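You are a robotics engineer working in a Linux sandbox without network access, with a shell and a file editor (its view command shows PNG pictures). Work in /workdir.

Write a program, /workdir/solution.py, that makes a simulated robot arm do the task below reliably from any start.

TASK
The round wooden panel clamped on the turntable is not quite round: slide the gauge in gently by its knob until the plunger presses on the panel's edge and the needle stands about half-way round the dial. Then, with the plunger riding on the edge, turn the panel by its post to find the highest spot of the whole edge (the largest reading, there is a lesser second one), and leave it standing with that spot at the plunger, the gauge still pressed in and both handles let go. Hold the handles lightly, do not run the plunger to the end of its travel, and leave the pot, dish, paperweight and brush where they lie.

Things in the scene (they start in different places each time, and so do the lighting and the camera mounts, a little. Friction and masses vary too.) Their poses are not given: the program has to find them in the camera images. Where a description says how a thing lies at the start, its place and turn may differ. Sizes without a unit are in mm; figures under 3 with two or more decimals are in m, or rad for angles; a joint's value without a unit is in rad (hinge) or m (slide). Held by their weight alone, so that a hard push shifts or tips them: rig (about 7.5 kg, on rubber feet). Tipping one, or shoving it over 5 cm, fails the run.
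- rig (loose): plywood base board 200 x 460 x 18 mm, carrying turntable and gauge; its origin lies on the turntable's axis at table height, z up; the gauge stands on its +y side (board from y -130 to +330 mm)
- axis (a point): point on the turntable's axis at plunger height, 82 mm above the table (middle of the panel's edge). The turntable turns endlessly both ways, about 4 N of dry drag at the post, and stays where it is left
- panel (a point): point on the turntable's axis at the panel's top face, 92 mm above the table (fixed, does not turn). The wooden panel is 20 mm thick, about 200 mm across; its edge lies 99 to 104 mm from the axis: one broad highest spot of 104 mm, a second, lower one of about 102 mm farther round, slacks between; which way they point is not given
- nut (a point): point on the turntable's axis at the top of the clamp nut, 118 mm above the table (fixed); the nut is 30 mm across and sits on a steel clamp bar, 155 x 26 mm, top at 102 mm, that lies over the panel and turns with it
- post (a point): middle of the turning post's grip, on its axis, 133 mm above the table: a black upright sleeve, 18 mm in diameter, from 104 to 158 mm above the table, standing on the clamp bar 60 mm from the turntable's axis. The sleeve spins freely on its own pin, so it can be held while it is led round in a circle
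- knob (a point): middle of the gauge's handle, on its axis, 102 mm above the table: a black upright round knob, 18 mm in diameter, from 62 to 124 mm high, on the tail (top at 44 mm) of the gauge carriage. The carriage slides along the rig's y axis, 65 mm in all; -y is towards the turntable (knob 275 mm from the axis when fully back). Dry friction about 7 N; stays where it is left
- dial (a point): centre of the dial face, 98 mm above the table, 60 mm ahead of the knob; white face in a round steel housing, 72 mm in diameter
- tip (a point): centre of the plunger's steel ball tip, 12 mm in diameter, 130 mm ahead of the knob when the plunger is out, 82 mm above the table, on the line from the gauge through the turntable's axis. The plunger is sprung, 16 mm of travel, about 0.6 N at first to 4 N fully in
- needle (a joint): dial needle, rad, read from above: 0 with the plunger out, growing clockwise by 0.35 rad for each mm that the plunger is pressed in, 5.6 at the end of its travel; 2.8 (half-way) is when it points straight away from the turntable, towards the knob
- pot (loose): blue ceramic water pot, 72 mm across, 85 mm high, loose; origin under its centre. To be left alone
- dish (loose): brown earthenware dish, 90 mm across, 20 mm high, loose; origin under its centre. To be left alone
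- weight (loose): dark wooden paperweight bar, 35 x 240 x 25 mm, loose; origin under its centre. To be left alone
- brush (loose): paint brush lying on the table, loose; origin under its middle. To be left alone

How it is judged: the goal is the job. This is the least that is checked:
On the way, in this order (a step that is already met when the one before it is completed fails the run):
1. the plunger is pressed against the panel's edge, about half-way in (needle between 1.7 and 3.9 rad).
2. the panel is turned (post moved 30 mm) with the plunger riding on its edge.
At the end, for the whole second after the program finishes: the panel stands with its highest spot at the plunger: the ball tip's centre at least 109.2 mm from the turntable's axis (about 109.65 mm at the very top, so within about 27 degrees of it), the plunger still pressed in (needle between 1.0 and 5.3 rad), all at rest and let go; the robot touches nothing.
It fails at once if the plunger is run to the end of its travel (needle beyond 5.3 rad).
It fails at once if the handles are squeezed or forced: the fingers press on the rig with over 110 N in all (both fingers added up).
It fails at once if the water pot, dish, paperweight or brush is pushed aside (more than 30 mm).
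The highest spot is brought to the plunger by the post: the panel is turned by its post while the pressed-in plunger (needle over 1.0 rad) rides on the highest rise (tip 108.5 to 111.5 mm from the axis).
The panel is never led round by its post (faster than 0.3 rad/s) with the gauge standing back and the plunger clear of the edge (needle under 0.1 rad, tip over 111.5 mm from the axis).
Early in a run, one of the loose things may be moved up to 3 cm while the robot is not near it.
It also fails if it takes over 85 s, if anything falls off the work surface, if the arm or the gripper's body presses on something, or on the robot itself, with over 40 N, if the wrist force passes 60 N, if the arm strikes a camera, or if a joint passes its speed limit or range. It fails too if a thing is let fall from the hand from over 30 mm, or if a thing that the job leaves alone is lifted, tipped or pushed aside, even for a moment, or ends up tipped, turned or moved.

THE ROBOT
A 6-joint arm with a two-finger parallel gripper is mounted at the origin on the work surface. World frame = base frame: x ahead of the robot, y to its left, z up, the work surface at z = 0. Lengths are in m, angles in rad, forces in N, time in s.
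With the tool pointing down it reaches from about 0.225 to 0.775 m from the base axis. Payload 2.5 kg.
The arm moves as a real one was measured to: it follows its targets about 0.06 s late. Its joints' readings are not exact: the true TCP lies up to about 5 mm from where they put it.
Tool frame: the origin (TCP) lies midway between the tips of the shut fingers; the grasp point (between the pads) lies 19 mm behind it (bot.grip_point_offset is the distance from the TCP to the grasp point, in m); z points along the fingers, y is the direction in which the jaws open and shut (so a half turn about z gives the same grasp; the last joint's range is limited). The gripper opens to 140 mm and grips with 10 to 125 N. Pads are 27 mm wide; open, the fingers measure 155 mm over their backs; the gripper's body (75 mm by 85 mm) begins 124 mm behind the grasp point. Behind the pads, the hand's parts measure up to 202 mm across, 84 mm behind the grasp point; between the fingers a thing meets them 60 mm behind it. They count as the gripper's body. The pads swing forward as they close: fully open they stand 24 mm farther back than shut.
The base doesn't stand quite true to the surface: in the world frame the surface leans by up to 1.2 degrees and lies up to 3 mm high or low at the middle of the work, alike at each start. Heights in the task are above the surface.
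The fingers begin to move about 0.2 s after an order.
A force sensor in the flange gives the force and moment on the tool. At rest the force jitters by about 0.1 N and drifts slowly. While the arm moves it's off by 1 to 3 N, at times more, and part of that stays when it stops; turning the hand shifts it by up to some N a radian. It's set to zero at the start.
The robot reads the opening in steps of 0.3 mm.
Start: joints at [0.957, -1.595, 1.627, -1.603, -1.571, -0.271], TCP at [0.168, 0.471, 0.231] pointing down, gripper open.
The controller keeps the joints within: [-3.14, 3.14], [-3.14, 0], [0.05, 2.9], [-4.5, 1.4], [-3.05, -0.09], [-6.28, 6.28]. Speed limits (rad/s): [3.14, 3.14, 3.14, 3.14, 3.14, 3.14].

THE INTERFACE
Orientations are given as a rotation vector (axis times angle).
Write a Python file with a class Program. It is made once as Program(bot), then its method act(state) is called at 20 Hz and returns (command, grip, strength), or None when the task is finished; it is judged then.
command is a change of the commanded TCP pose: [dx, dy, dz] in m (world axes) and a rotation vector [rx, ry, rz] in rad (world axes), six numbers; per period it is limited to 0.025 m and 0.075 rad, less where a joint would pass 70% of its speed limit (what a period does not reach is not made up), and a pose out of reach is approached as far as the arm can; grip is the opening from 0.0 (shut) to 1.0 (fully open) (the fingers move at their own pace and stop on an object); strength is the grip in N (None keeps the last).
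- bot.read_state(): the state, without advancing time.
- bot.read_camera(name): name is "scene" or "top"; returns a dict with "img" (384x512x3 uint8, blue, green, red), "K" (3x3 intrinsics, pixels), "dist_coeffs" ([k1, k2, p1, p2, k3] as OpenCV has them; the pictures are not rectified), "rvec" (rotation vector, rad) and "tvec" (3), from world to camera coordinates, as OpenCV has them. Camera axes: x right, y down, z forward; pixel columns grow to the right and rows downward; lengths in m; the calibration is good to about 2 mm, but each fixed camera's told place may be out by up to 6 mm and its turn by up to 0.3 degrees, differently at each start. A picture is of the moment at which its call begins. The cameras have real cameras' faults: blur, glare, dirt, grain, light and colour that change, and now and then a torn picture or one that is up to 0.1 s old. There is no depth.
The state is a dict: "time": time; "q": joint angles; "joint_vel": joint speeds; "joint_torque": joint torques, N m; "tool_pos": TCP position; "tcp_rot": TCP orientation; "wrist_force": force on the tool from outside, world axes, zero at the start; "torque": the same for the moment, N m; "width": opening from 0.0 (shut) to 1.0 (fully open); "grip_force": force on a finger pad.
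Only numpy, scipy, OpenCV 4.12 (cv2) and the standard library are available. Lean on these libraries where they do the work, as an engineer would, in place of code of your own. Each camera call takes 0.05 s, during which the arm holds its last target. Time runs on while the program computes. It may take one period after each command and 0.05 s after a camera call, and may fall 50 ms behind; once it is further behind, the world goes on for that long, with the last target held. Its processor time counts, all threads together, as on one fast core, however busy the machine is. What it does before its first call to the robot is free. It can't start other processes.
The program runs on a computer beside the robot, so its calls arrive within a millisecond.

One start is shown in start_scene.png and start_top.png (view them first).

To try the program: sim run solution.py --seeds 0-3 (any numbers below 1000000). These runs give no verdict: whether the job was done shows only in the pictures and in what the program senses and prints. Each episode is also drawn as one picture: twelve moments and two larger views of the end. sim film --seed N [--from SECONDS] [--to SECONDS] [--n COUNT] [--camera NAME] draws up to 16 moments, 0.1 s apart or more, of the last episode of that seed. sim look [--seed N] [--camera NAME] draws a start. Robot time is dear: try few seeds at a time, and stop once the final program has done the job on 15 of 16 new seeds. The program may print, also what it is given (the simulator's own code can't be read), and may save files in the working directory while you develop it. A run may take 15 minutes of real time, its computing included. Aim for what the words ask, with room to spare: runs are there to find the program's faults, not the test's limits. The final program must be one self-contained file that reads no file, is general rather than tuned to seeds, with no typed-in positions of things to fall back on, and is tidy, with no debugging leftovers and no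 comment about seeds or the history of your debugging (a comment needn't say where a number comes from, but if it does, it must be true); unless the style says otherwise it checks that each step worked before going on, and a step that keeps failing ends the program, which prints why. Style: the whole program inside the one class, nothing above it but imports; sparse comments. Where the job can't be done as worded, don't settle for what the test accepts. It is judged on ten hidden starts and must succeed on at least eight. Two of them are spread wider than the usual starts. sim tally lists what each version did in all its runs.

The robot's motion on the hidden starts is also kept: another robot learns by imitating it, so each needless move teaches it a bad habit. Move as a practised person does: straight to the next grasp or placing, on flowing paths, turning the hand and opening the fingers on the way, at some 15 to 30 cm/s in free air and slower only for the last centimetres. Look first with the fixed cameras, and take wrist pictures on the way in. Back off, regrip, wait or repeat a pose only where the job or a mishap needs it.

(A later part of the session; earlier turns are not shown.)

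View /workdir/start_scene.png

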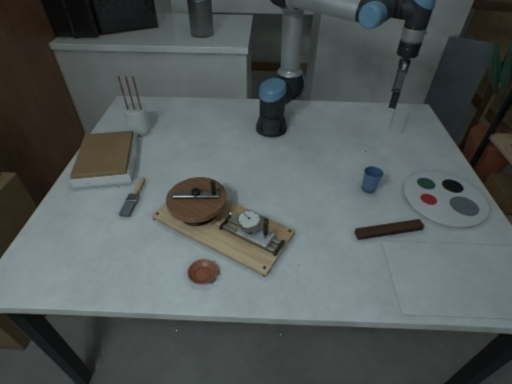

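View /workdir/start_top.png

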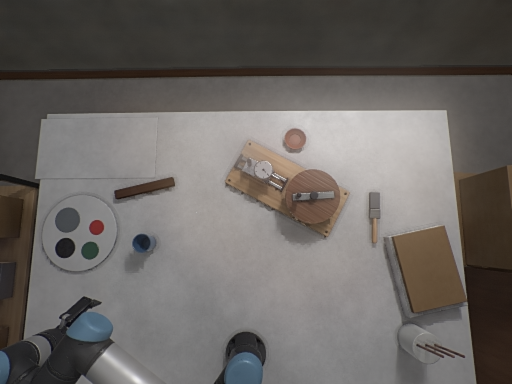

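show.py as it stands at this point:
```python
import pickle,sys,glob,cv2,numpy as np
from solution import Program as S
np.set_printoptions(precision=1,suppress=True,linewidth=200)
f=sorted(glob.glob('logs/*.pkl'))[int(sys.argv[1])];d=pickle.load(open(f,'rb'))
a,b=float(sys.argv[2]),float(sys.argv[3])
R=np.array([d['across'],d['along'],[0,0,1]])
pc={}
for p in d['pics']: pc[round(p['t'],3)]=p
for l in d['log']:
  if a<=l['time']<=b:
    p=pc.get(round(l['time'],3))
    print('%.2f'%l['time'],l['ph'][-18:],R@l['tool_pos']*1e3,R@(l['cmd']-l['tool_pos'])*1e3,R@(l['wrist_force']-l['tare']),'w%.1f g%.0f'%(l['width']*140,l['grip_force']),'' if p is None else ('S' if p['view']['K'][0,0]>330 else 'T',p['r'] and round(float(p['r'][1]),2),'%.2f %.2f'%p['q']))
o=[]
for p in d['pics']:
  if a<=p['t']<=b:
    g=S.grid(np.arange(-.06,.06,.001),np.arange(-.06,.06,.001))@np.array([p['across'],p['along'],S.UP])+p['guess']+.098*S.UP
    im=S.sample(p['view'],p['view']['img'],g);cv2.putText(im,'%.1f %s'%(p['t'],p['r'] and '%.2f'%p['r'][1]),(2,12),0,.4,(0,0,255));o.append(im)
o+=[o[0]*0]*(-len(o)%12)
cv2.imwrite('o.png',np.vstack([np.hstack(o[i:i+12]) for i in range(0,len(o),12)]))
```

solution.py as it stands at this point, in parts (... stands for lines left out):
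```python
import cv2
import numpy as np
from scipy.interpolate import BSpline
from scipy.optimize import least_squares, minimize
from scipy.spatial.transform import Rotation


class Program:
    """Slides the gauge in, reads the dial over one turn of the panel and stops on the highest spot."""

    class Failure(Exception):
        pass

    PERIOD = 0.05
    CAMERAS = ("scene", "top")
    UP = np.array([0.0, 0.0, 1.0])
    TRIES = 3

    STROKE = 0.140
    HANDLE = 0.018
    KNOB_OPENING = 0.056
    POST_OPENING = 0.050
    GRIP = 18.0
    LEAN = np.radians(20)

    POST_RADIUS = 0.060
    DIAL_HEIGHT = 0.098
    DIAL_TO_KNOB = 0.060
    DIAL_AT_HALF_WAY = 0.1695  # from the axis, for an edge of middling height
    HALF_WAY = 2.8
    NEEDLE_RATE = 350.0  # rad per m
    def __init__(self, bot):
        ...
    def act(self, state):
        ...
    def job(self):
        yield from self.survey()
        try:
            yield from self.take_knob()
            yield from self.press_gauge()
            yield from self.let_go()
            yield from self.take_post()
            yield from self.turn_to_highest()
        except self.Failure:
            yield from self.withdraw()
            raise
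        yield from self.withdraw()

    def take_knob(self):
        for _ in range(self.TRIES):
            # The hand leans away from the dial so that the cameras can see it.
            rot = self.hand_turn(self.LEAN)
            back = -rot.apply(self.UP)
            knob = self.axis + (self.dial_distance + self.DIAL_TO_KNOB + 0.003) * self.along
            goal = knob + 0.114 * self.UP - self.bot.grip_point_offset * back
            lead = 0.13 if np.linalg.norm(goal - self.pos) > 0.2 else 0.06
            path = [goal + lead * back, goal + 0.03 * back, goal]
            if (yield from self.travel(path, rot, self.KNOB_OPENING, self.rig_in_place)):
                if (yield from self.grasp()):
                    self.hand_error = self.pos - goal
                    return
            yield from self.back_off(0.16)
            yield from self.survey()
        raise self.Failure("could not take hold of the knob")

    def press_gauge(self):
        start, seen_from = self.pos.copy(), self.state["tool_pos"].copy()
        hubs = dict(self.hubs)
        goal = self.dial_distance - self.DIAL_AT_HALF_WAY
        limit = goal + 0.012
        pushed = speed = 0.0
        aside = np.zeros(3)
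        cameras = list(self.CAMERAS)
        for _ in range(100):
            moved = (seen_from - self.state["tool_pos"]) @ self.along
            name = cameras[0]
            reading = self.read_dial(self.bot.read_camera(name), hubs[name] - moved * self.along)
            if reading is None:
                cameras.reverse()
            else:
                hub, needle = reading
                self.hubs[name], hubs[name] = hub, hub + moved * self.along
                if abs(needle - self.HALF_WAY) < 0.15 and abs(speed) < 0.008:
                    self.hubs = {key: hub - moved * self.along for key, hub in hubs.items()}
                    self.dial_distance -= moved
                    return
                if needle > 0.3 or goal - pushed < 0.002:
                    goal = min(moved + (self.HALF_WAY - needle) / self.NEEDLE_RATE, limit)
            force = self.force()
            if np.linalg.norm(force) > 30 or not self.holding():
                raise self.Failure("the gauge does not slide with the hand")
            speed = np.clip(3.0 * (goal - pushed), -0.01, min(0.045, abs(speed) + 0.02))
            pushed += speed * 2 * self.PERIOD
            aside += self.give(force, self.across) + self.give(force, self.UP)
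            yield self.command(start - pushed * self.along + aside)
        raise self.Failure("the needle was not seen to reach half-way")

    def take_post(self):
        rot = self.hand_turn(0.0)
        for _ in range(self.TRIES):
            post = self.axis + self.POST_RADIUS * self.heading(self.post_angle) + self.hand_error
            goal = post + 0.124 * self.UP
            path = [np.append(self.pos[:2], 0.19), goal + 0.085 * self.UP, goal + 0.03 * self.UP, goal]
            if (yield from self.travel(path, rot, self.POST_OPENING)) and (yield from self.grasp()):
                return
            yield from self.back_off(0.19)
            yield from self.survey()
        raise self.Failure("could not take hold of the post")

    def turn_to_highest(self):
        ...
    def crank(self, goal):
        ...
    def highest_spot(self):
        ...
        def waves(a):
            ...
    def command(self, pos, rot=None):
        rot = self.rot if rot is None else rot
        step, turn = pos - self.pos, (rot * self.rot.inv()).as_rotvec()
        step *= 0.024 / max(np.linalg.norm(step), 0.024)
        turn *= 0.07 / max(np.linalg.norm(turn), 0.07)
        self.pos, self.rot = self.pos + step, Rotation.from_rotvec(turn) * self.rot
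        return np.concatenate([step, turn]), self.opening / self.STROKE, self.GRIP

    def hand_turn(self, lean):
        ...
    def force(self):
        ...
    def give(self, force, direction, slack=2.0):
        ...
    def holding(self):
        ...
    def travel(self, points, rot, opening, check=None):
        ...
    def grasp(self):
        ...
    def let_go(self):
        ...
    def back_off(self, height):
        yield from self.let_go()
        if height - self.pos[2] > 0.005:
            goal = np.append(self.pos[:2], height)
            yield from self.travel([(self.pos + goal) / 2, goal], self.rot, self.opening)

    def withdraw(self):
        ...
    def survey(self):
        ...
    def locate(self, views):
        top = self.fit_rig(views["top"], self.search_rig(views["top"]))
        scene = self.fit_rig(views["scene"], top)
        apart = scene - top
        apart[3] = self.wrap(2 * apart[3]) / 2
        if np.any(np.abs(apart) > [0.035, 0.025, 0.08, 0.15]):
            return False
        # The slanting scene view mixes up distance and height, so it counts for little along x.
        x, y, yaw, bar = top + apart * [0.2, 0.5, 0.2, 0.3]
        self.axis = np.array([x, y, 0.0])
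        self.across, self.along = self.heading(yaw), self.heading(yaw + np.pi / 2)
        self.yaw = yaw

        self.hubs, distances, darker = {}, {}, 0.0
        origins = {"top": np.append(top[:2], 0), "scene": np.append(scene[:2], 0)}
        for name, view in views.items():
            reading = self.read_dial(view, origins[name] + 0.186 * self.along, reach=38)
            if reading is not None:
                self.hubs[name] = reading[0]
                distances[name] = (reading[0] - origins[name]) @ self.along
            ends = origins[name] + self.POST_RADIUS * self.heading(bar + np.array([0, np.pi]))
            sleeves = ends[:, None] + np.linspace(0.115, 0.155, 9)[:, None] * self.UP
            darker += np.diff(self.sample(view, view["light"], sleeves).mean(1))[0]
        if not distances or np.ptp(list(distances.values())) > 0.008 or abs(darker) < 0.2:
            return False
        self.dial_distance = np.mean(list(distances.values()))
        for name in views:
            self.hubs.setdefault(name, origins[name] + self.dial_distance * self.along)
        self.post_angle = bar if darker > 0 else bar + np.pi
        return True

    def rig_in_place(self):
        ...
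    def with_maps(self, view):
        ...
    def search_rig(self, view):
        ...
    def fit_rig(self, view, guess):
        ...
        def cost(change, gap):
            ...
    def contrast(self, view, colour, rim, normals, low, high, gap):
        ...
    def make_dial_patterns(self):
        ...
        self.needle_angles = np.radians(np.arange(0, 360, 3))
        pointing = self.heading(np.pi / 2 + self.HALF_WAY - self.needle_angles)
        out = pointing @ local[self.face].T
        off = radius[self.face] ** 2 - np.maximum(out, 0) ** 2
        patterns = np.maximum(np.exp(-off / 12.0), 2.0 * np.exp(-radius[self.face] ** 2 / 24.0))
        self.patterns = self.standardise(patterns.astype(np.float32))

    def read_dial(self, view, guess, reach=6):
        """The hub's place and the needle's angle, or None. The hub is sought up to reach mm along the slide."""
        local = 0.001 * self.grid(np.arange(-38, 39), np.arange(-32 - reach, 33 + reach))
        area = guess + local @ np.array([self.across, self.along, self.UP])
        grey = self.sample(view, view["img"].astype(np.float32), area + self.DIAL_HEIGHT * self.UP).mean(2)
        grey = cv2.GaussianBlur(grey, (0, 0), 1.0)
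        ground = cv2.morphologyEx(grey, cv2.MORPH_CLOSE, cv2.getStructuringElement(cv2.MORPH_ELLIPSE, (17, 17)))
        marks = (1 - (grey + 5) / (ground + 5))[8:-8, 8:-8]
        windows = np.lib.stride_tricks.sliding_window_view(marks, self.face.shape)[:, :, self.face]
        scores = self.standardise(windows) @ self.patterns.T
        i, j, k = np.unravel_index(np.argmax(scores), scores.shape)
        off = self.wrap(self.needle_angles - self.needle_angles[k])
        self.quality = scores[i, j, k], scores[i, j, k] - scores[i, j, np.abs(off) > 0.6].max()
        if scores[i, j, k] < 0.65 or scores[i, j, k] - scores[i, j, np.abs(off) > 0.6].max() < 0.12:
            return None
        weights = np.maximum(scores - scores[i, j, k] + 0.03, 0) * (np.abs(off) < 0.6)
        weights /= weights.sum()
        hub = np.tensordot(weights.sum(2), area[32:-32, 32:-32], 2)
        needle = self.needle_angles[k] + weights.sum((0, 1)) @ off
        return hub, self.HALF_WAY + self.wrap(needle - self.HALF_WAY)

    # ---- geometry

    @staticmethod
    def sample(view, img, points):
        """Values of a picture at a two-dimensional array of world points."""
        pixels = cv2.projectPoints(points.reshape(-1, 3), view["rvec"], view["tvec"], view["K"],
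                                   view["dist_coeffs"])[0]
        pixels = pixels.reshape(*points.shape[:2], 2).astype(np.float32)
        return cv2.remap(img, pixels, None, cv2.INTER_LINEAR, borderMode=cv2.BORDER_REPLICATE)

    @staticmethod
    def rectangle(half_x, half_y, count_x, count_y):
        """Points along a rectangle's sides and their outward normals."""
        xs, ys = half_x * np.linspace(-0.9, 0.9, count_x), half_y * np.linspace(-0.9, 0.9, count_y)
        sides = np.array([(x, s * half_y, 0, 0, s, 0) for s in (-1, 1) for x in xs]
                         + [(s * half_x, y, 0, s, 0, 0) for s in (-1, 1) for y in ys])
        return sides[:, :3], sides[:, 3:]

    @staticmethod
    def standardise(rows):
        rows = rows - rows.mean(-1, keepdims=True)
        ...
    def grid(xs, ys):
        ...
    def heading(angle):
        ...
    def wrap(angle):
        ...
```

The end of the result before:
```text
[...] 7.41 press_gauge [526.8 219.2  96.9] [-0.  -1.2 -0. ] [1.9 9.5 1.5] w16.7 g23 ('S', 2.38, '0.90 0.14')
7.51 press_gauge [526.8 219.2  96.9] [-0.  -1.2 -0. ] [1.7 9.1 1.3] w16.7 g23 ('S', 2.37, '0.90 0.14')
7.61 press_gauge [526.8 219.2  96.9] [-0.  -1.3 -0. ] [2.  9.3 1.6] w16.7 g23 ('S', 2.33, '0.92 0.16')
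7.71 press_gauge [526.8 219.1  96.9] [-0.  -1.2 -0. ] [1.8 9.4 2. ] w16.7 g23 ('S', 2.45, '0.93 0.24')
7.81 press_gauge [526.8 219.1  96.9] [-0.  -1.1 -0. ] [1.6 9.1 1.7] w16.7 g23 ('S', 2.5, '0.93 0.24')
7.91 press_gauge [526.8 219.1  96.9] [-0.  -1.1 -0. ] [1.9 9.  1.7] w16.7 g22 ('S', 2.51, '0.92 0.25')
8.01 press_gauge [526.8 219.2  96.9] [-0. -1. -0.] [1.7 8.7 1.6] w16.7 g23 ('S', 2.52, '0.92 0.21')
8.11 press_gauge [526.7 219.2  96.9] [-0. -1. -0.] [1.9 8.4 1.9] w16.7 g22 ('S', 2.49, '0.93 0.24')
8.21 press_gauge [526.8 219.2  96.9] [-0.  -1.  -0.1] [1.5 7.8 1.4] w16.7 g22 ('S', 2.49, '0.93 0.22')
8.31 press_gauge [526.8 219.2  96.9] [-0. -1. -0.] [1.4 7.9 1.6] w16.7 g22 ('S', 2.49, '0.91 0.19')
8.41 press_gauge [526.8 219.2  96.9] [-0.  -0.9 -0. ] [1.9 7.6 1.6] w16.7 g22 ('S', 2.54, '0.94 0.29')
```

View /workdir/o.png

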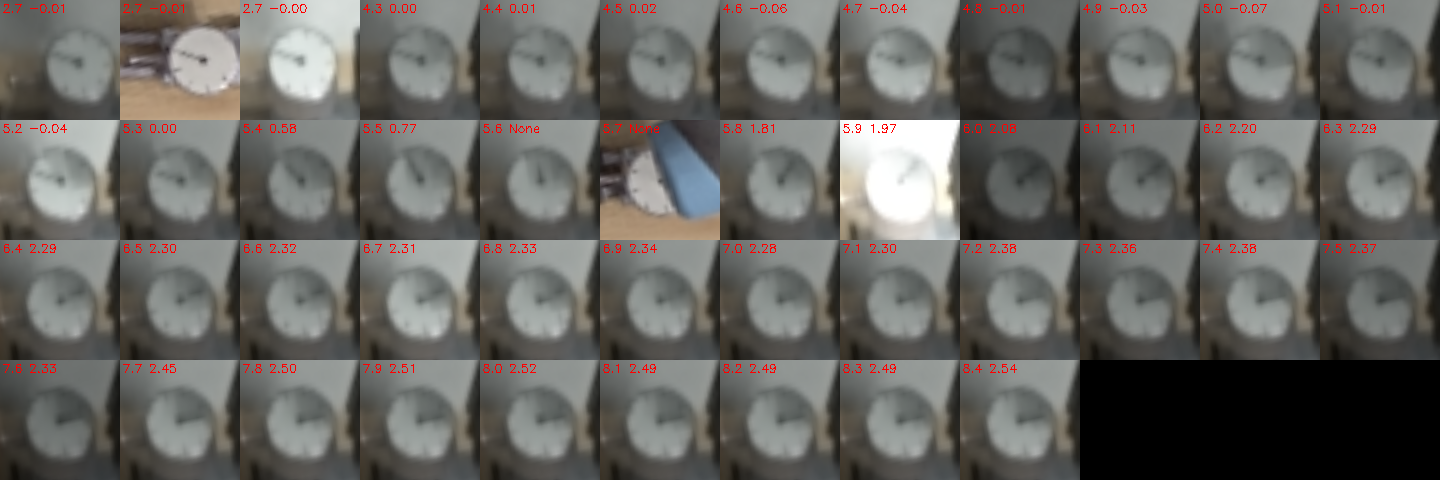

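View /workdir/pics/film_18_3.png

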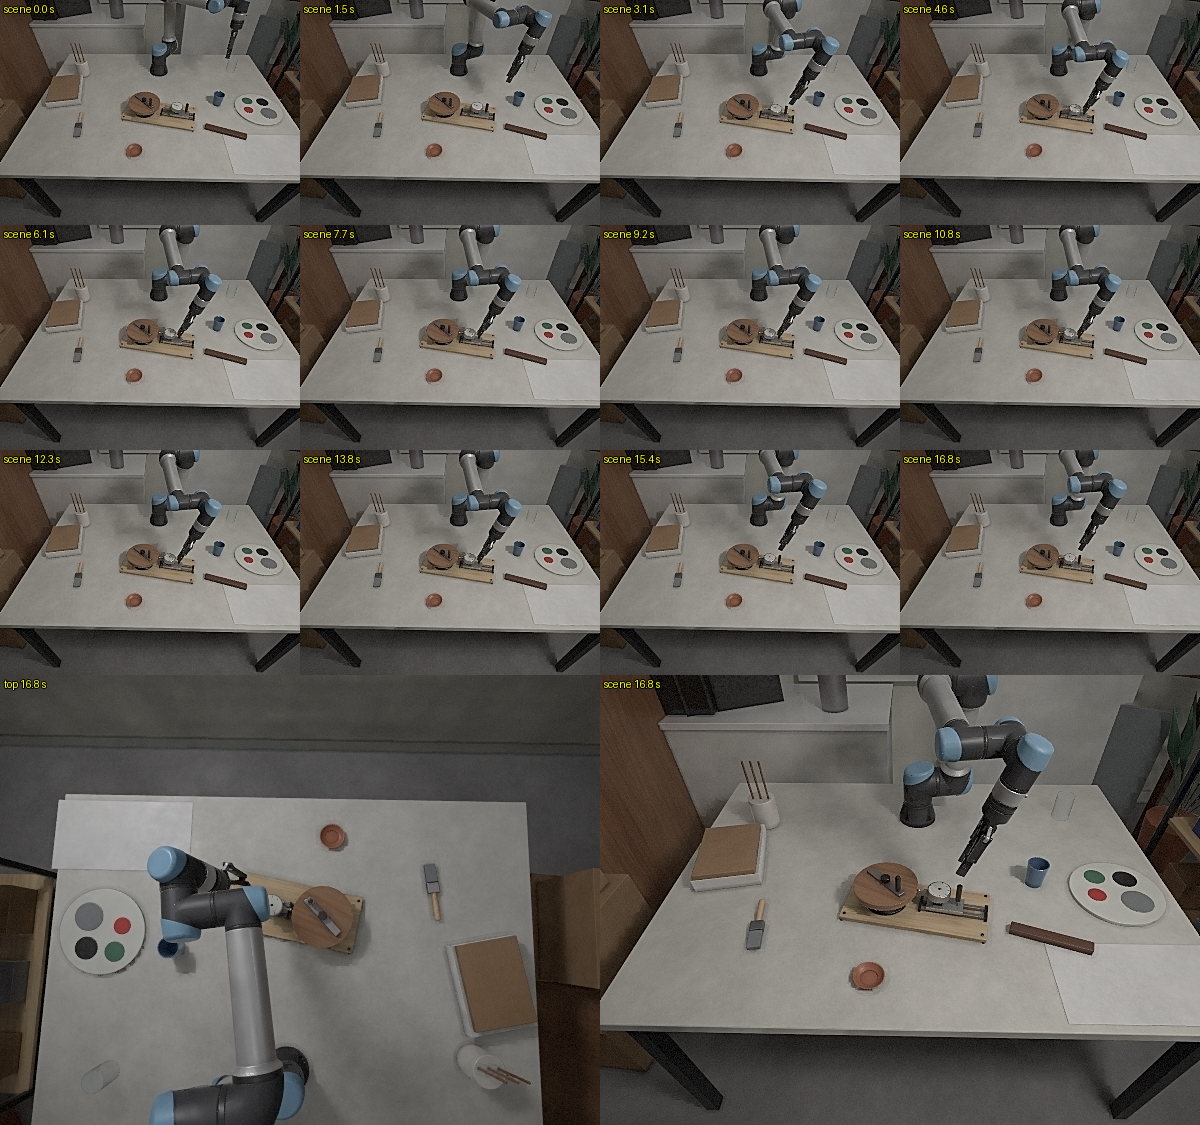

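```bash
cd /workdir; python3 show.py -2 0 3.2 | cut -c1-150; python3 - <<'E'
import pickle,glob
for f in sorted(glob.glob('logs/*.pkl')):
    d=pickle.load(open(f,'rb'))
    for p in d['pics'][:7]: print(round(p['t'],2),p['ph'],p['guess'],p['r'],p['q'])
E
```

```text
0.00 take_knob/travel [-85.4 492.7 231.2] [ 2. -0. -0.] [0. 0. 0.] w140.0 g0 ('T', -0.02, '0.92 0.23')
0.26 take_knob/travel [-85.1 492.7 231.2] [ 5.7 -0.1 -0.1] [-0.7 -0.2 -0.2] w140.0 g0 
0.31 take_knob/travel [-83.4 492.6 231.2] [10.  -0.2 -0.2] [-1.5 -0.1 -0.8] w140.0 g0 
0.36 take_knob/travel [-79.7 492.5 231.1] [14.3 -0.3 -0.3] [-1.3 -1.  -0.3] w140.0 g0 
0.41 take_knob/travel [-73.9 492.4 231. ] [18.5 -0.4 -0.5] [-2.1 -0.2 -1.3] w140.0 g0 
0.46 take_knob/travel [-66.2 492.2 230.8] [22.8 -0.5 -0.6] [-1.1 -0.3 -1.6] w130.1 g0 
0.51 take_knob/travel [-56.5 492.  230.6] [27.1 -0.7 -0.7] [-0.3 -1.2 -0.8] w117.8 g0 
0.56 take_knob/travel [-44.8 491.7 230.3] [29.3 -0.8 -0.8] [-1.4  1.1 -0.2] w105.2 g0 
0.61 take_knob/travel [-31.3 491.4 230. ] [29.9 -0.8 -0.9] [-0.6 -0.3 -1.6] w92.6 g0 
0.66 take_knob/travel [-17.3 491.  229.6] [29.8 -0.8 -0.9] [-1.4  0.3  0.1] w80.3 g0 
0.71 take_knob/travel [ -3.2 490.7 229.1] [29.8 -0.8 -0.9] [0.6 0.6 1.9] w67.7 g0 
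0.76 take_knob/travel [ 10.8 490.3 228.8] [29.7 -0.9 -1. ] [ 0.4 -0.7 -0.2] w57.0 g0 
0.81 take_knob/travel [ 24.8 490.  228.4] [29.7 -0.9 -1. ] [ 0.2 -0.2  2.7] w55.9 g0 
0.86 take_knob/travel [ 38.8 489.6 227.9] [29.7 -0.9 -1.1] [1.6 0.2 0.1] w55.9 g0 
0.91 take_knob/travel [ 52.8 489.2 227.5] [29.7 -0.9 -1.1] [ 2.5 -0.5 -0.4] w55.9 g0 
0.96 take_knob/travel [ 66.8 488.8 227. ] [29.7 -0.9 -1.2] [-0.5 -0.4  2.1] w55.9 g0 
1.01 take_knob/travel [ 80.8 488.4 226.5] [29.7 -0.9 -1.2] [-0.2 -0.1  1.2] w55.9 g0 
1.06 take_knob/travel [ 94.8 488.  226. ] [29.7 -1.  -1.3] [-0.3 -1.5  1. ] w55.9 g0 
1.11 take_knob/travel [108.7 487.6 225.4] [29.7 -1.  -1.3] [ 0.1 -0.8  1.9] w55.9 g0 
1.16 take_knob/travel [122.7 487.2 224.8] [29.7 -1.  -1.4] [-0.4 -1.2  0.8] w55.9 g0 
1.21 take_knob/travel [136.7 486.7 224.2] [29.7 -1.  -1.4] [-1.4 -1.8  0.2] w55.9 g0 
1.26 take_knob/travel [150.7 486.3 223.6] [29.7 -1.1 -1.5] [ 0.2 -2.  -0.7] w55.9 g0 
1.31 take_knob/travel [164.7 485.8 223. ] [29.7 -1.1 -1.6] [ 0.5 -1.7 -0.5] w55.9 g0 
1.36 take_knob/travel [178.6 485.4 222.3] [29.7 -1.1 -1.6] [ 0.  -1.5 -2.4] w55.9 g0 
1.41 take_knob/travel [192.6 484.9 221.5] [29.7 -1.1 -1.7] [ 1.6 -1.8 -2.1] w55.9 g0 
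1.46 take_knob/travel [206.6 484.4 220.8] [29.6 -1.2 -1.8] [ 0.7  0.9 -2.1] w55.9 g0 
1.51 take_knob/travel [220.5 483.9 220. ] [29.6 -1.2 -1.9] [ 0.5 -0.2 -1.6] w55.9 g0 
1.56 take_knob/travel [234.5 483.4 219.1] [29.6 -1.2 -2. ] [-0.9  1.1 -1.2] w55.9 g0 
1.61 take_knob/travel [248.5 482.8 218.3] [29.6 -1.3 -2.1] [ 1.1  0.3 -0.1] w55.9 g0 
1.66 take_knob/travel [262.4 482.3 217.3] [29.6 -1.3 -2.2] [-0.6 -1.4 -0.9] w55.9 g0 
1.71 take_knob/travel [276.4 481.7 216.3] [29.6 -1.4 -2.3] [ 1.   0.1 -1.9] w55.9 g0 
1.76 take_knob/travel [290.3 481.1 215.3] [29.6 -1.4 -2.5] [ 2.1 -1.2 -0.8] w55.9 g0 
1.81 take_knob/travel [304.3 480.5 214.2] [29.6 -1.5 -2.6] [ 0.6  0.6 -1.9] w55.9 g0 
1.86 take_knob/travel [318.2 479.9 213. ] [29.5 -1.6 -2.8] [ 0.6 -0.2 -0.7] w55.9 g0 
1.91 take_knob/travel [332.1 479.2 211.7] [29.5 -1.6 -3. ] [-0.6 -1.5  2.3] w55.9 g0 
1.96 take_knob/travel [346.1 478.5 210.4] [29.5 -1.7 -3.3] [-1.  -0.9  0.6] w55.9 g0 
2.01 take_knob/travel [360.  477.7 208.9] [29.4 -1.8 -3.5] [-2.5 -0.5 -1.2] w55.9 g0 
2.06 take_knob/travel [373.9 476.9 207.3] [29.4 -2.  -3.9] [ 1.1 -1.  -1.5] w55.9 g0 
2.11 take_knob/travel [387.7 476.1 205.6] [29.3 -2.1 -4.2] [ 0.9 -0.7 -1.7] w55.9 g0 
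2.16 take_knob/travel [401.6 475.2 203.7] [29.3 -2.3 -4.7] [0.2 0.3 0.1] w55.9 g0 
2.21 take_knob/travel [415.4 474.2 201.6] [29.1 -2.5 -5.3] [-1.1  1.9 -0.7] w55.9 g0 
2.26 take_knob/travel [429.1 473.2 199.3] [28.9 -2.8 -6.2] [ 0.2 -0.4  0.4] w55.9 g0 
2.31 take_knob/travel [442.8 472.  196.6] [28.3 -3.3 -7.4] [0.5 1.  0.3] w55.9 g0 
2.36 take_knob/travel [456.4 470.7 193.4] [26.7 -3.8 -9. ] [ 0.   0.4 -0.1] w55.9 g0 
2.41 take_knob/travel [469.5 469.1 189.6] [ 23.2  -4.9 -12. ] [-0.8  0.8  0.6] w55.9 g0 
2.46 take_knob/travel [481.5 467.1 184.7] [ 13.8  -6.6 -17.3] [ 0.9 -1.3 -0.2] w55.9 g0 
2.51 take_knob/travel [490.9 464.4 177.9] [  4.3  -5.8 -15.7] [4.1 0.4 2.1] w55.9 g0 ('T', 3.13, '0.66 0.31')
2.66 take_knob/travel [495.4 459.8 166. ] [-0.2 -2.9 -8.1] [-0.3  0.1  2.4] w55.9 g0 
2.71 take_knob/travel [495.5 458.9 163. ] [-0.3 -3.2 -8.7] [0.  0.2 0.9] w55.9 g0 
2.76 take_knob/travel [495.3 457.3 158.6] [-0.1 -2.6 -7.2] [-0.3  1.4 -1.6] w55.9 g0 
2.81 take_knob/travel [495.2 455.8 154.8] [ 0.  -1.9 -5.3] [-0.1 -1.  -1. ] w55.9 g0 
2.86 take_knob/travel [495.1 454.7 151.8] [ 0.1 -1.1 -3.2] [-0.4 -0.6 -1.3] w55.9 g0 
2.91 ob/back_off/travel [495.1 453.9 149.7] [ 0.1 -0.3  0.9] [0. 0. 0.] w55.9 g0 
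2.96 ob/back_off/travel [495.1 453.5 149. ] [0.1 0.1 5.4] [ 0.5 -0.1 -0.4] w55.9 g0 
3.01 ob/back_off/travel [495.  453.4 150.3] [0.2 0.2 7. ] [ 0.7 -0.5 -0. ] w55.9 g0 
3.06 ob/back_off/travel [495.1 453.5 153.5] [0.1 0.1 5.8] [ 0.5 -0.9  1.9] w55.9 g0 
3.11 ob/back_off/travel [495.2 453.6 156.7] [-0.   0.   3.3] [1.2 0.3 2.3] w55.9 g0 
3.16 take_knob/travel [495.3 453.7 159. ] [0.6 1.7 0.3] [0. 0. 0.] w50.4 g0 ('S', 0.01, '0.98 0.27')
0.0  [0.59510807 0.06421133 0.        ] (array([0.61138471, 0.08619082, 0.        ]), np.float64(0.006437785569133325)) (np.float32(0.9734272), np.float32(0.29761434))
0.0  [0.60572698 0.06032121 0.        ] (array([0.61870028, 0.08339216, 0.        ]), np.float64(-0.018702884113814378)) (np.float32(0.91757846), np.float32(0.22600687))
2.51  [0.61138471 0.08619082 0.        ] None (np.float32(0.5178508), np.float32(0.21583128))
2.51  [0.61870028 0.08339216 0.        ] (array([0.62481038, 0.08593929, 0.        ]), np.float64(3.1306171133333436)) (np.float32(0.6586349), np.float32(0.30623332))
3.16  [0.61061037 0.07540586 0.        ] (array([0.62665761, 0.09664666, 0.        ]), np.float64(0.009376064723682465)) (np.float32(0.9718637), np.float32(0.28033048))
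3.16  [0.62051321 0.07120923 0.        ] (array([0.63383875, 0.09378959, 0.        ]), np.float64(0.019112799416241)) (np.float32(0.90251607), np.float32(0.2002157))
3.16  [0.62665761 0.09664666 0.        ] (array([0.62666928, 0.09679779, 0.        ]), np.float64(0.010117329605673575)) (np.float32(0.9782316), np.float32(0.27223188))
0.0  [0.52832144 0.0861437  0.        ] (array([0.53472103, 0.10386931, 0.        ]), np.float64(0.018045840010813663)) (np.float32(0.96406), np.float32(0.26048553))
0.0  [0.5297746  0.08034884 0.        ] (array([0.53465452, 0.10279068, 0.        ]), np.float64(-0.03972023437767147)) (np.float32(0.9586904), np.float32(0.2722258))
2.08  [0.53472103 0.10386931 0.        ] None (np.float32(0.59636676), np.float32(0.2108778))
2.08  [0.53465452 0.10279068 0.        ] None (np.float32(0.2802196), np.float32(0.2977376))
2.68  [0.54985709 0.07867739 0.        ] (array([0.55530727, 0.09564472, 0.        ]), np.float64(-0.007021983177784907)) (np.float32(0.96879196), np.float32(0.26818764))
2.68  [0.55130244 0.07192219 0.        ] (array([0.55533327, 0.09411399, 0.        ]), np.float64(-0.01466464782734933)) (np.float32(0.9751145), np.float32(0.2990455))
2.68  [0.55530727 0.09564472 0.        ] (array([0.55535041, 0.09562017, 0.        ]), np.float64(-0.004120302138360898)) (np.float32(0.973152), np.float32(0.26858705))
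```

```bash
cd /workdir; cat > watch.py <<'E'
import numpy as np, cv2
class Program:
    def __init__(s,bot): s.bot=bot; s.prev=None
    def act(s,st):
        im=cv2.GaussianBlur(s.bot.read_camera('top')['img'].astype(np.float32),(0,0),1.5)
        im=np.log(im+10); im=im[...,2]-im[...,0]; im-=np.median(im)
        if s.prev is not None:
            m=np.abs(im-s.prev)[100:300,80:420]>0.22
            if m.sum()>12: print('%.2f'%st['time'],m.sum(),np.argwhere(m).mean(0).round()+[100,80])
        s.prev=im
        return None if st['time']>6 else (np.zeros(6),1.0,None)
E
sim run watch.py --seeds 0-7 | grep -v -e peaks -e drawn
```

```text
seed 0: ran (7.45 s)
seed 1: ran (7.45 s)
seed 2: ran (7.45 s)
seed 3: ran (7.45 s)
seed 4: ran (7.45 s)
seed 5: ran (7.45 s)
seed 6: ran (7.45 s)
  printed:
    1.70 18 [236. 136.]
seed 7: ran (7.45 s)
8 run
```

```bash
cd /workdir; sim film --seed 2 --from 0 --to 6 --n 16 --camera top
```

```text
picture: /workdir/pics/part_0_2.png
```

View /workdir/pics/part_0_2.png

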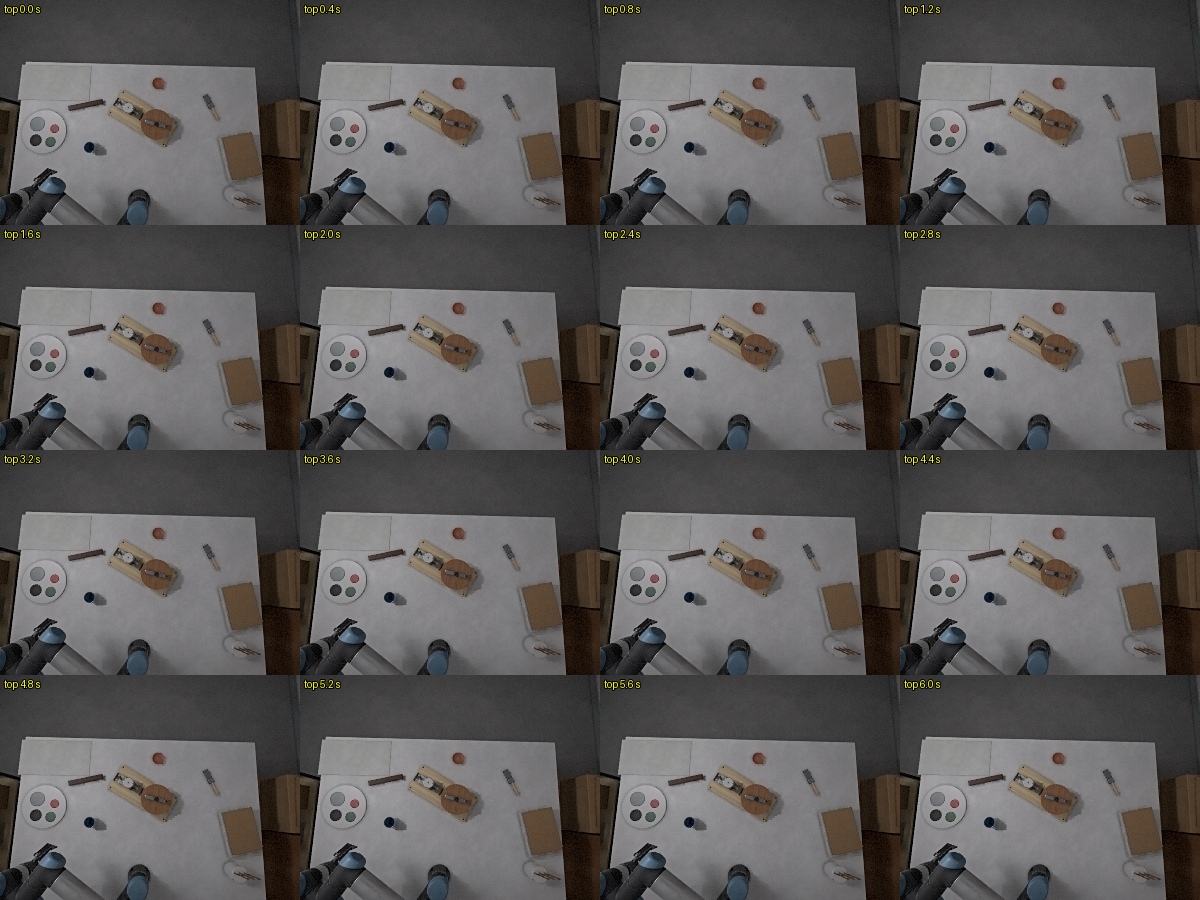

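```bash
cd /workdir; mkdir -p w; cat > watch.py <<'E'
import numpy as np, pickle, time
class Program:
    def __init__(s,bot): s.bot=bot; s.f=[]
    def act(s,st):
        s.f.append((st['time'],s.bot.read_camera('top')))
        if st['time']>5:
            pickle.dump(s.f,open(f'w/{time.time_ns()}.pkl','wb')); return None
        return (np.zeros(6),1.0,None)
E
sim run watch.py --seeds 0-11 | tail -1; cat > t5.py <<'E'
import pickle,glob,cv2,numpy as np,time
from solution import Program
np.set_printoptions(precision=1,suppress=True,linewidth=200)
class B:
    def read_state(s): return pickle.load(open(glob.glob('data/s*')[0],'rb'))['state']
s=Program(B())
for f in sorted(glob.glob('w/*')):
    F=pickle.load(open(f,'rb'));v=s.with_maps(F[0][1]);p0=p=s.fit_rig(v,s.search_rig(v));print(p*[1e3,1e3,57.3,57.3])
    for t,c in F:
        q=s.fit_rig(s.with_maps(c),p)
        if np.linalg.norm(q[:2]-p[:2])>.0012: print('   %.1f'%t,(q-p0)*[1e3,1e3,57.3,57.3])
        p=q
E
python3 t5.py
```

```text
12 run
[ 518.1 -115.3   -3.2  101.8]
[ 494.  -102.3  -10.7   43.2]
[ 514.  -101.3  -29.3   77. ]
[591.1 -44.5  14.6  62. ]
[ 572.9 -247.3    3.1  172.8]
[575.4 -19.8 -13.2 148.7]
[573.   25.    5.5  89.7]
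[545.   17.6  19.1  45.6]
[ 660.3 -132.6   32.6   55.1]
[501.1 -62.2   6.   71.8]
[519.1 -88.   14.2  67.4]
[ 529.  -222.6  -15.    37.2]
```

```bash
cd /workdir; rm w/*; cat solution.py > watch.py; cat >> watch.py <<'E'

import pickle,time
_P=Program
class Program(_P):
    f=[]
    def rig_in_place(s): return False
    def act(s,st):
        if hasattr(s,'axis'): s.f.append((st['time'],s.bot.read_camera('scene'),st['tool_pos'],s.axis,s.yaw,s.dial_distance))
        if st['tool_pos'][2]<.165 or st['time']>6:
            pickle.dump(s.f,open(f'w/{time.time_ns()}.pkl','wb')); return None
        return super().act(st)
E
sim run watch.py --seeds 0-9 | tail -1; cat > t5.py <<'E'
import pickle,glob,cv2,numpy as np,time
from solution import Program
np.set_printoptions(precision=1,suppress=True,linewidth=200)
class B:
    def read_state(s): return pickle.load(open(glob.glob('data/s*')[0],'rb'))['state']
s=Program(B())
for f in sorted(glob.glob('w/*')):
    F=pickle.load(open(f,'rb'));v=s.with_maps(F[0][1]);p0=p=s.fit_rig(v,np.r_[F[0][3][:2],F[0][4]]);print(p*[1e3,1e3,57.3,57.3],F[-1][0])
    for t,c,tp,ax,yaw,dd in F:
        q=s.fit_rig(s.with_maps(c),p)
        kn=ax+(dd+.06)*s.heading(yaw+np.pi/2)+[0,0,.1]
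        if np.linalg.norm(q[:2]-p[:2])>.002: print('   %.1f'%t,(q-p0)*[1e3,1e3,57.3,57.3],tp*1e3,'from start %.0f, axis %.0f knob %.0f'%tuple(1e3*np.linalg.norm(tp-x) for x in (F[0][2],ax,kn)))
        p=q
E
python3 t5.py
```

```text
10 run
[492.7 -96.1 -12.4  44.4] 4.2583
   2.0 [24.3 -8.2  0.3 -0.8] [329.7 357.2 223.1] from start 197, axis 534 knob 315
   2.1 [20.6 -8.2  0.1 -0.7] [341.1 349.1 222.3] from start 211, axis 523 knob 302
[573.8 -41.6  13.9  61.3] 3.85
   3.4 [  3.7 -17.4   0.3   0.3] [494.5 256.4 191.4] from start 392, axis 367 knob 104
[ 523.7 -123.8   -4.1  100.5] 4.2417
   2.5 [ 26.1 -10.4   0.    0.5] [388.5 296.1 217.2] from start 281, axis 487 knob 243
[503.5 -98.1 -30.5  78.3] 4.95
   1.4 [15.  11.1 -0.1  0.1] [277.6 405.3 227.7] from start 127, axis 601 knob 473
[542.2  17.   18.9  45.6] 3.2167
[569.8  29.5   4.4  87.4] 3.7083
   3.1 [-14.   -7.6  -0.2   1.2] [509.2 345.7 196.6] from start 365, axis 380 knob 113
[570.  -20.8 -13.5 149.5] 4.5333
   2.8 [21.2 -9.6  0.2  0.2] [466.4 346.1 215.9] from start 323, axis 439 knob 232
   2.9 [18.8 -8.5 -0.1 -0.3] [479.2 340.6 214.7] from start 337, axis 431 knob 220
[ 573.2 -245.6    2.1  173.5] 5.0583
   3.1 [26.  -3.  -0.1 -0.4] [408.2 214.3 216.5] from start 351, axis 535 knob 274
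[523.8 -85.5  13.   68.1] 3.6333
   1.3 [16.5  3.6  0.3 -0.3] [251.3 393.5 226.1] from start 113, axis 595 knob 325
[ 649.3 -129.6   31.9   56.3] 4.3167
   1.4 [20.3  9.3  0.  -0.2] [255.7 378.  226.8] from start 127, axis 687 knob 410
   1.5 [18.3  7.3  0.  -0.1] [265.3 367.9 226.2] from start 141, axis 674 knob 397
```

```bash
cd /workdir; cat > ed.py <<'E'
import re
s=open('solution.py').read()
def method(name,new):
    global s
    m=re.search(r'    def %s\(.*?(?=\n    (def |# ----|@static))'%name,s,re.S)
    s=s[:m.start()]+new.lstrip('\n')+s[m.end():]
def rep(a,b):
    global s
    assert s.count(a)==1,(a,s.count(a))
    s=s.replace(a,b)
def save(): open('solution.py','w').write(s)
E
cat > e1.py <<'E'
from ed import *
rep("import BSpline","import BPoly")
method('take_knob','''
    def take_knob(self):
        for _ in range(self.TRIES):
            rot, goal = self.knob_pose()
            back = -rot.apply(self.UP)
            lead = np.clip(0.5 * np.linalg.norm(goal - self.pos), 0.05, 0.15)
            arch = [goal + lead * back, goal + 0.035 * back]
            if (yield from self.travel(arch, goal, rot, self.KNOB_OPENING, looks=(0.25, 0.08, 0.05))):
                aimed = self.pos
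                if (yield from self.grasp()):
                    self.hand_error = self.pos - aimed
                    return
            yield from self.back_off(0.16)
            yield from self.survey()
        raise self.Failure("could not take hold of the knob")

    def knob_pose(self):
        """The hand leans away from the dial to leave it in view, as far as the arm's reach allows."""
        knob = self.axis + (self.dial_distance + self.DIAL_TO_KNOB + 0.003) * self.along
        for lean in np.radians([20, 15, 10, 5, 0]):
            if np.linalg.norm(knob + 0.33 * np.sin(lean) * self.along) < 0.8:
                break
        rot = self.hand_turn(lean)
        return rot, knob + 0.114 * self.UP + self.bot.grip_point_offset * rot.apply(self.UP)
''')
rep("    LEAN = np.radians(20)\n","")
method('press_gauge','''
    def press_gauge(self):
        hand = self.state["tool_pos"]
        cameras = list(self.CAMERAS)
        left = self.dial_distance - self.DIAL_AT_HALF_WAY
        needle = speed = 0.0
        for _ in range(80):
            self.slide_dial(self.state["tool_pos"] - hand)
            hand, name = self.state["tool_pos"], cameras[0]
            reading = self.read_dial(self.bot.read_camera(name), self.hubs[name])
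            if reading is None:
                cameras.reverse()
            else:
                hub, needle = reading
                self.slide_dial(hub - self.hubs[name])
                by_place = self.dial_distance - self.DIAL_AT_HALF_WAY
                left = (self.HALF_WAY - needle) / self.NEEDLE_RATE
                left = min(left, by_place + 0.006) if needle > 0.3 else max(by_place, min(left, by_place + 0.004))
                left -= self.ARM_LAG * speed
            if abs(needle - self.HALF_WAY) < 0.7 and -0.001 < left < 0.0003:
                return
            force = self.force()
            if np.linalg.norm(force) > 30 or not self.holding():
                raise self.Failure("the gauge does not slide with the hand")
            speed = np.sign(left) * min(0.05, abs(speed) + 0.025, np.sqrt(0.08 * abs(left)), 5 * abs(left))
            step = speed * 2 * self.PERIOD
            left -= step
            aside = self.give(force, self.across) + self.give(force, self.UP)
            yield self.command(self.pos - step * self.along + aside)
        raise self.Failure("the needle was not seen to reach half-way")

    def slide_dial(self, move):
        move = move @ self.along
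        self.dial_distance += move
        self.hubs = {name: hub + move * self.along for name, hub in self.hubs.items()}
''')
rep("    PERIOD = 0.05\n","    PERIOD = 0.05\n    ARM_LAG = 0.1  # picture's age included\n")
rep('''            path = [np.append(self.pos[:2], 0.19), goal + 0.085 * self.UP, goal + 0.03 * self.UP, goal]
            if (yield from self.travel(path, rot,''','''            arch = [np.append(self.pos[:2], 0.2), goal + 0.095 * self.UP, goal + 0.042 * self.UP]
            if (yield from self.travel(arch, goal, rot,''')
method('travel','''
    def travel(self, arch, goal, rot, opening, looks=()):
        """One flowing move: a Bezier arch, then straight to the goal. False if it had to stop short.

        At each distance from the goal in looks, the rig is sought again and the path bends to follow it.
        """
        bezier = BPoly(np.array([self.pos, *arch])[:, None], [0, 1])
        curve = np.vstack([bezier(np.linspace(0, 1, 150)), goal])
        arc = np.r_[0, np.cumsum(np.linalg.norm(np.diff(curve, axis=0), axis=1))]
        first, turn = self.rot, (rot * self.rot.inv()).as_rotvec()
        self.opening, self.tare = opening, self.state["wrist_force"]
        looks, seen, planned = list(looks), True, self.axis
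        shift, drift = np.zeros(3), np.zeros(3)
        left, speed = arc[-1], 0.0
        while left > 0:
            if looks and left < looks[0]:
                seen = self.follow_rig()
                looks.pop(0)
            if np.linalg.norm(self.force()) > 20 or not (seen or looks):
                return False
            behind = self.axis - planned - shift
            drift += self.limited(7.0 * behind - drift, 0.04)
            shift += drift * self.PERIOD
            room = left if np.linalg.norm(behind) < 0.004 else max(left - 0.035, 0.0)
            speed = min(0.28, speed + 0.8 * self.PERIOD, np.sqrt(0.6 * room))
            left -= speed * self.PERIOD
            share = min((1 - left / arc[-1]) / 0.85, 1.0)
            pos = np.array([np.interp(arc[-1] - left, arc, c) for c in curve.T]) + shift
            yield self.command(pos, Rotation.from_rotvec(turn * share ** 2 * (3 - 2 * share)) * first)
        return True
''')
rep('''        step, turn = pos - self.pos, (rot * self.rot.inv()).as_rotvec()
        step *= 0.024 / max(np.linalg.norm(step), 0.024)
        turn *= 0.07 / max(np.linalg.norm(turn), 0.07)
''','''        step = self.limited(pos - self.pos, 0.024)
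        turn = self.limited((rot * self.rot.inv()).as_rotvec(), 0.07)
''')
rep('''    @staticmethod
    def wrap(''','''    @staticmethod
    def limited(vector, length):
        return vector * length / max(np.linalg.norm(vector), length)

    @staticmethod
    def wrap(''')
rep("self.travel([(self.pos + goal) / 2, goal], self.rot","self.travel([(self.pos + goal) / 2], goal, self.rot")
rep("self.read_dial(view, origins[name] + 0.186 * self.along, reach=38)","self.find_dial(view, origins[name] + 0.186 * self.along, 9, 39)")
rep("        self.yaw = yaw\n","")
method('rig_in_place','''
    def follow_rig(self):
        """Takes up a shift of the whole rig from where its dial is seen now."""
        for name in self.CAMERAS:
            reading = self.find_dial(self.bot.read_camera(name), self.hubs[name], 36, 36)
            if reading is not None:
                move = reading[0] - self.hubs[name]
                if np.linalg.norm(move) > 0.002:
                    self.axis = self.axis + move
                    self.hubs = {key: hub + move for key, hub in self.hubs.items()}
                return True
        return False
''')
method('read_dial','''
    def match_dial(self, view, guess, across, along, stride):
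        """Places around the guess (reach and stride in mm) and how well each pattern fits at each."""
        local = 0.001 * self.grid(np.arange(-32 - across, 33 + across), np.arange(-32 - along, 33 + along))
        area = guess + local @ np.array([self.across, self.along, self.UP])
        grey = self.sample(view, view["img"].astype(np.float32), area + self.DIAL_HEIGHT * self.UP).mean(2)
        grey = cv2.GaussianBlur(grey, (0, 0), 1.2)
        ground = cv2.morphologyEx(grey, cv2.MORPH_CLOSE, cv2.getStructuringElement(cv2.MORPH_ELLIPSE, (17, 17)))
        marks = (1 - (grey + 5) / (ground + 5))[8:-8, 8:-8]
        windows = np.lib.stride_tricks.sliding_window_view(marks, self.face.shape)[::stride, ::stride, self.face]
        return area[32:-32:stride, 32:-32:stride], self.standardise(windows) @ self.patterns.T

    def find_dial(self, view, guess, across, along):
        places, scores = self.match_dial(view, guess, across, along, 3)
        return self.read_dial(view, places[np.unravel_index(np.argmax(scores), scores.shape)[:2]])

    def read_dial(self, view, guess):
        """The hub's place and the needle's angle, or None if the picture does not show them clearly."""
        places, scores = self.match_dial(view, guess, 5, 7, 1)
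        i, j, k = np.unravel_index(np.argmax(scores), scores.shape)
        off = self.wrap(self.needle_angles - self.needle_angles[k])
        best, rival = scores[i, j, k], scores[i, j, np.abs(off) > 0.6].max()
        self.quality = best, best - rival
        if best < 0.78 or best - rival < 0.07:
            return None
        weights = np.maximum(scores - best + 0.03, 0) * (np.abs(off) < 0.6)
        weights /= weights.sum()
        needle = self.needle_angles[k] + weights.sum((0, 1)) @ off
        return np.tensordot(weights.sum(2), places, 2), self.HALF_WAY + self.wrap(needle - self.HALF_WAY)
''')
save()
E
python3 e1.py; sed -i 's/guess, reach=6)/guess)/; s/guess, reach)/guess)/' tail.txt; rm logs/*; cat solution.py tail.txt > dev.py; sim run dev.py --seeds 1-3
```

```text
seed 1: ran (16.77 s, 0.07 s of it while the program computed)
  peaks (forces smoothed over 0.04 s; joint_speed as a share of its limit): {'wrist_N': 21.95, 'joint_speed': 0.29}
  printed:
    Highest spot at the plunger: needle 3.98 rad, top of the turn 3.96 rad
    logs/r1799221246557601365.pkl hand_error [ 1.  -0.1  0. ] dial 169.3
seed 2: ran (16.83 s, 0.08 s of it while the program computed)
  peaks (forces smoothed over 0.04 s; joint_speed as a share of its limit): {'wrist_N': 14.64, 'joint_speed': 0.28}
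  printed:
    Highest spot at the plunger: needle 3.22 rad, top of the turn 3.22 rad
    logs/r1799221246558796956.pkl hand_error [ 0.1 -0.   0. ] dial 172.8
seed 3: ran (16.26 s, 0.11 s of it while the program computed)
  peaks (forces smoothed over 0.04 s; joint_speed as a share of its limit): {'wrist_N': 14.66, 'joint_speed': 0.27}
  printed:
    Highest spot at the plunger: needle 3.98 rad, top of the turn 3.97 rad
    logs/r1799221246560506140.pkl hand_error [ 0.9 -0.2  0. ] dial 169.8
seed 1 drawn, picture: /workdir/pics/film_51_1.png
seed 2 drawn, picture: /workdir/pics/film_51_2.png
seed 3 drawn, picture: /workdir/pics/film_51_3.png
3 run
```

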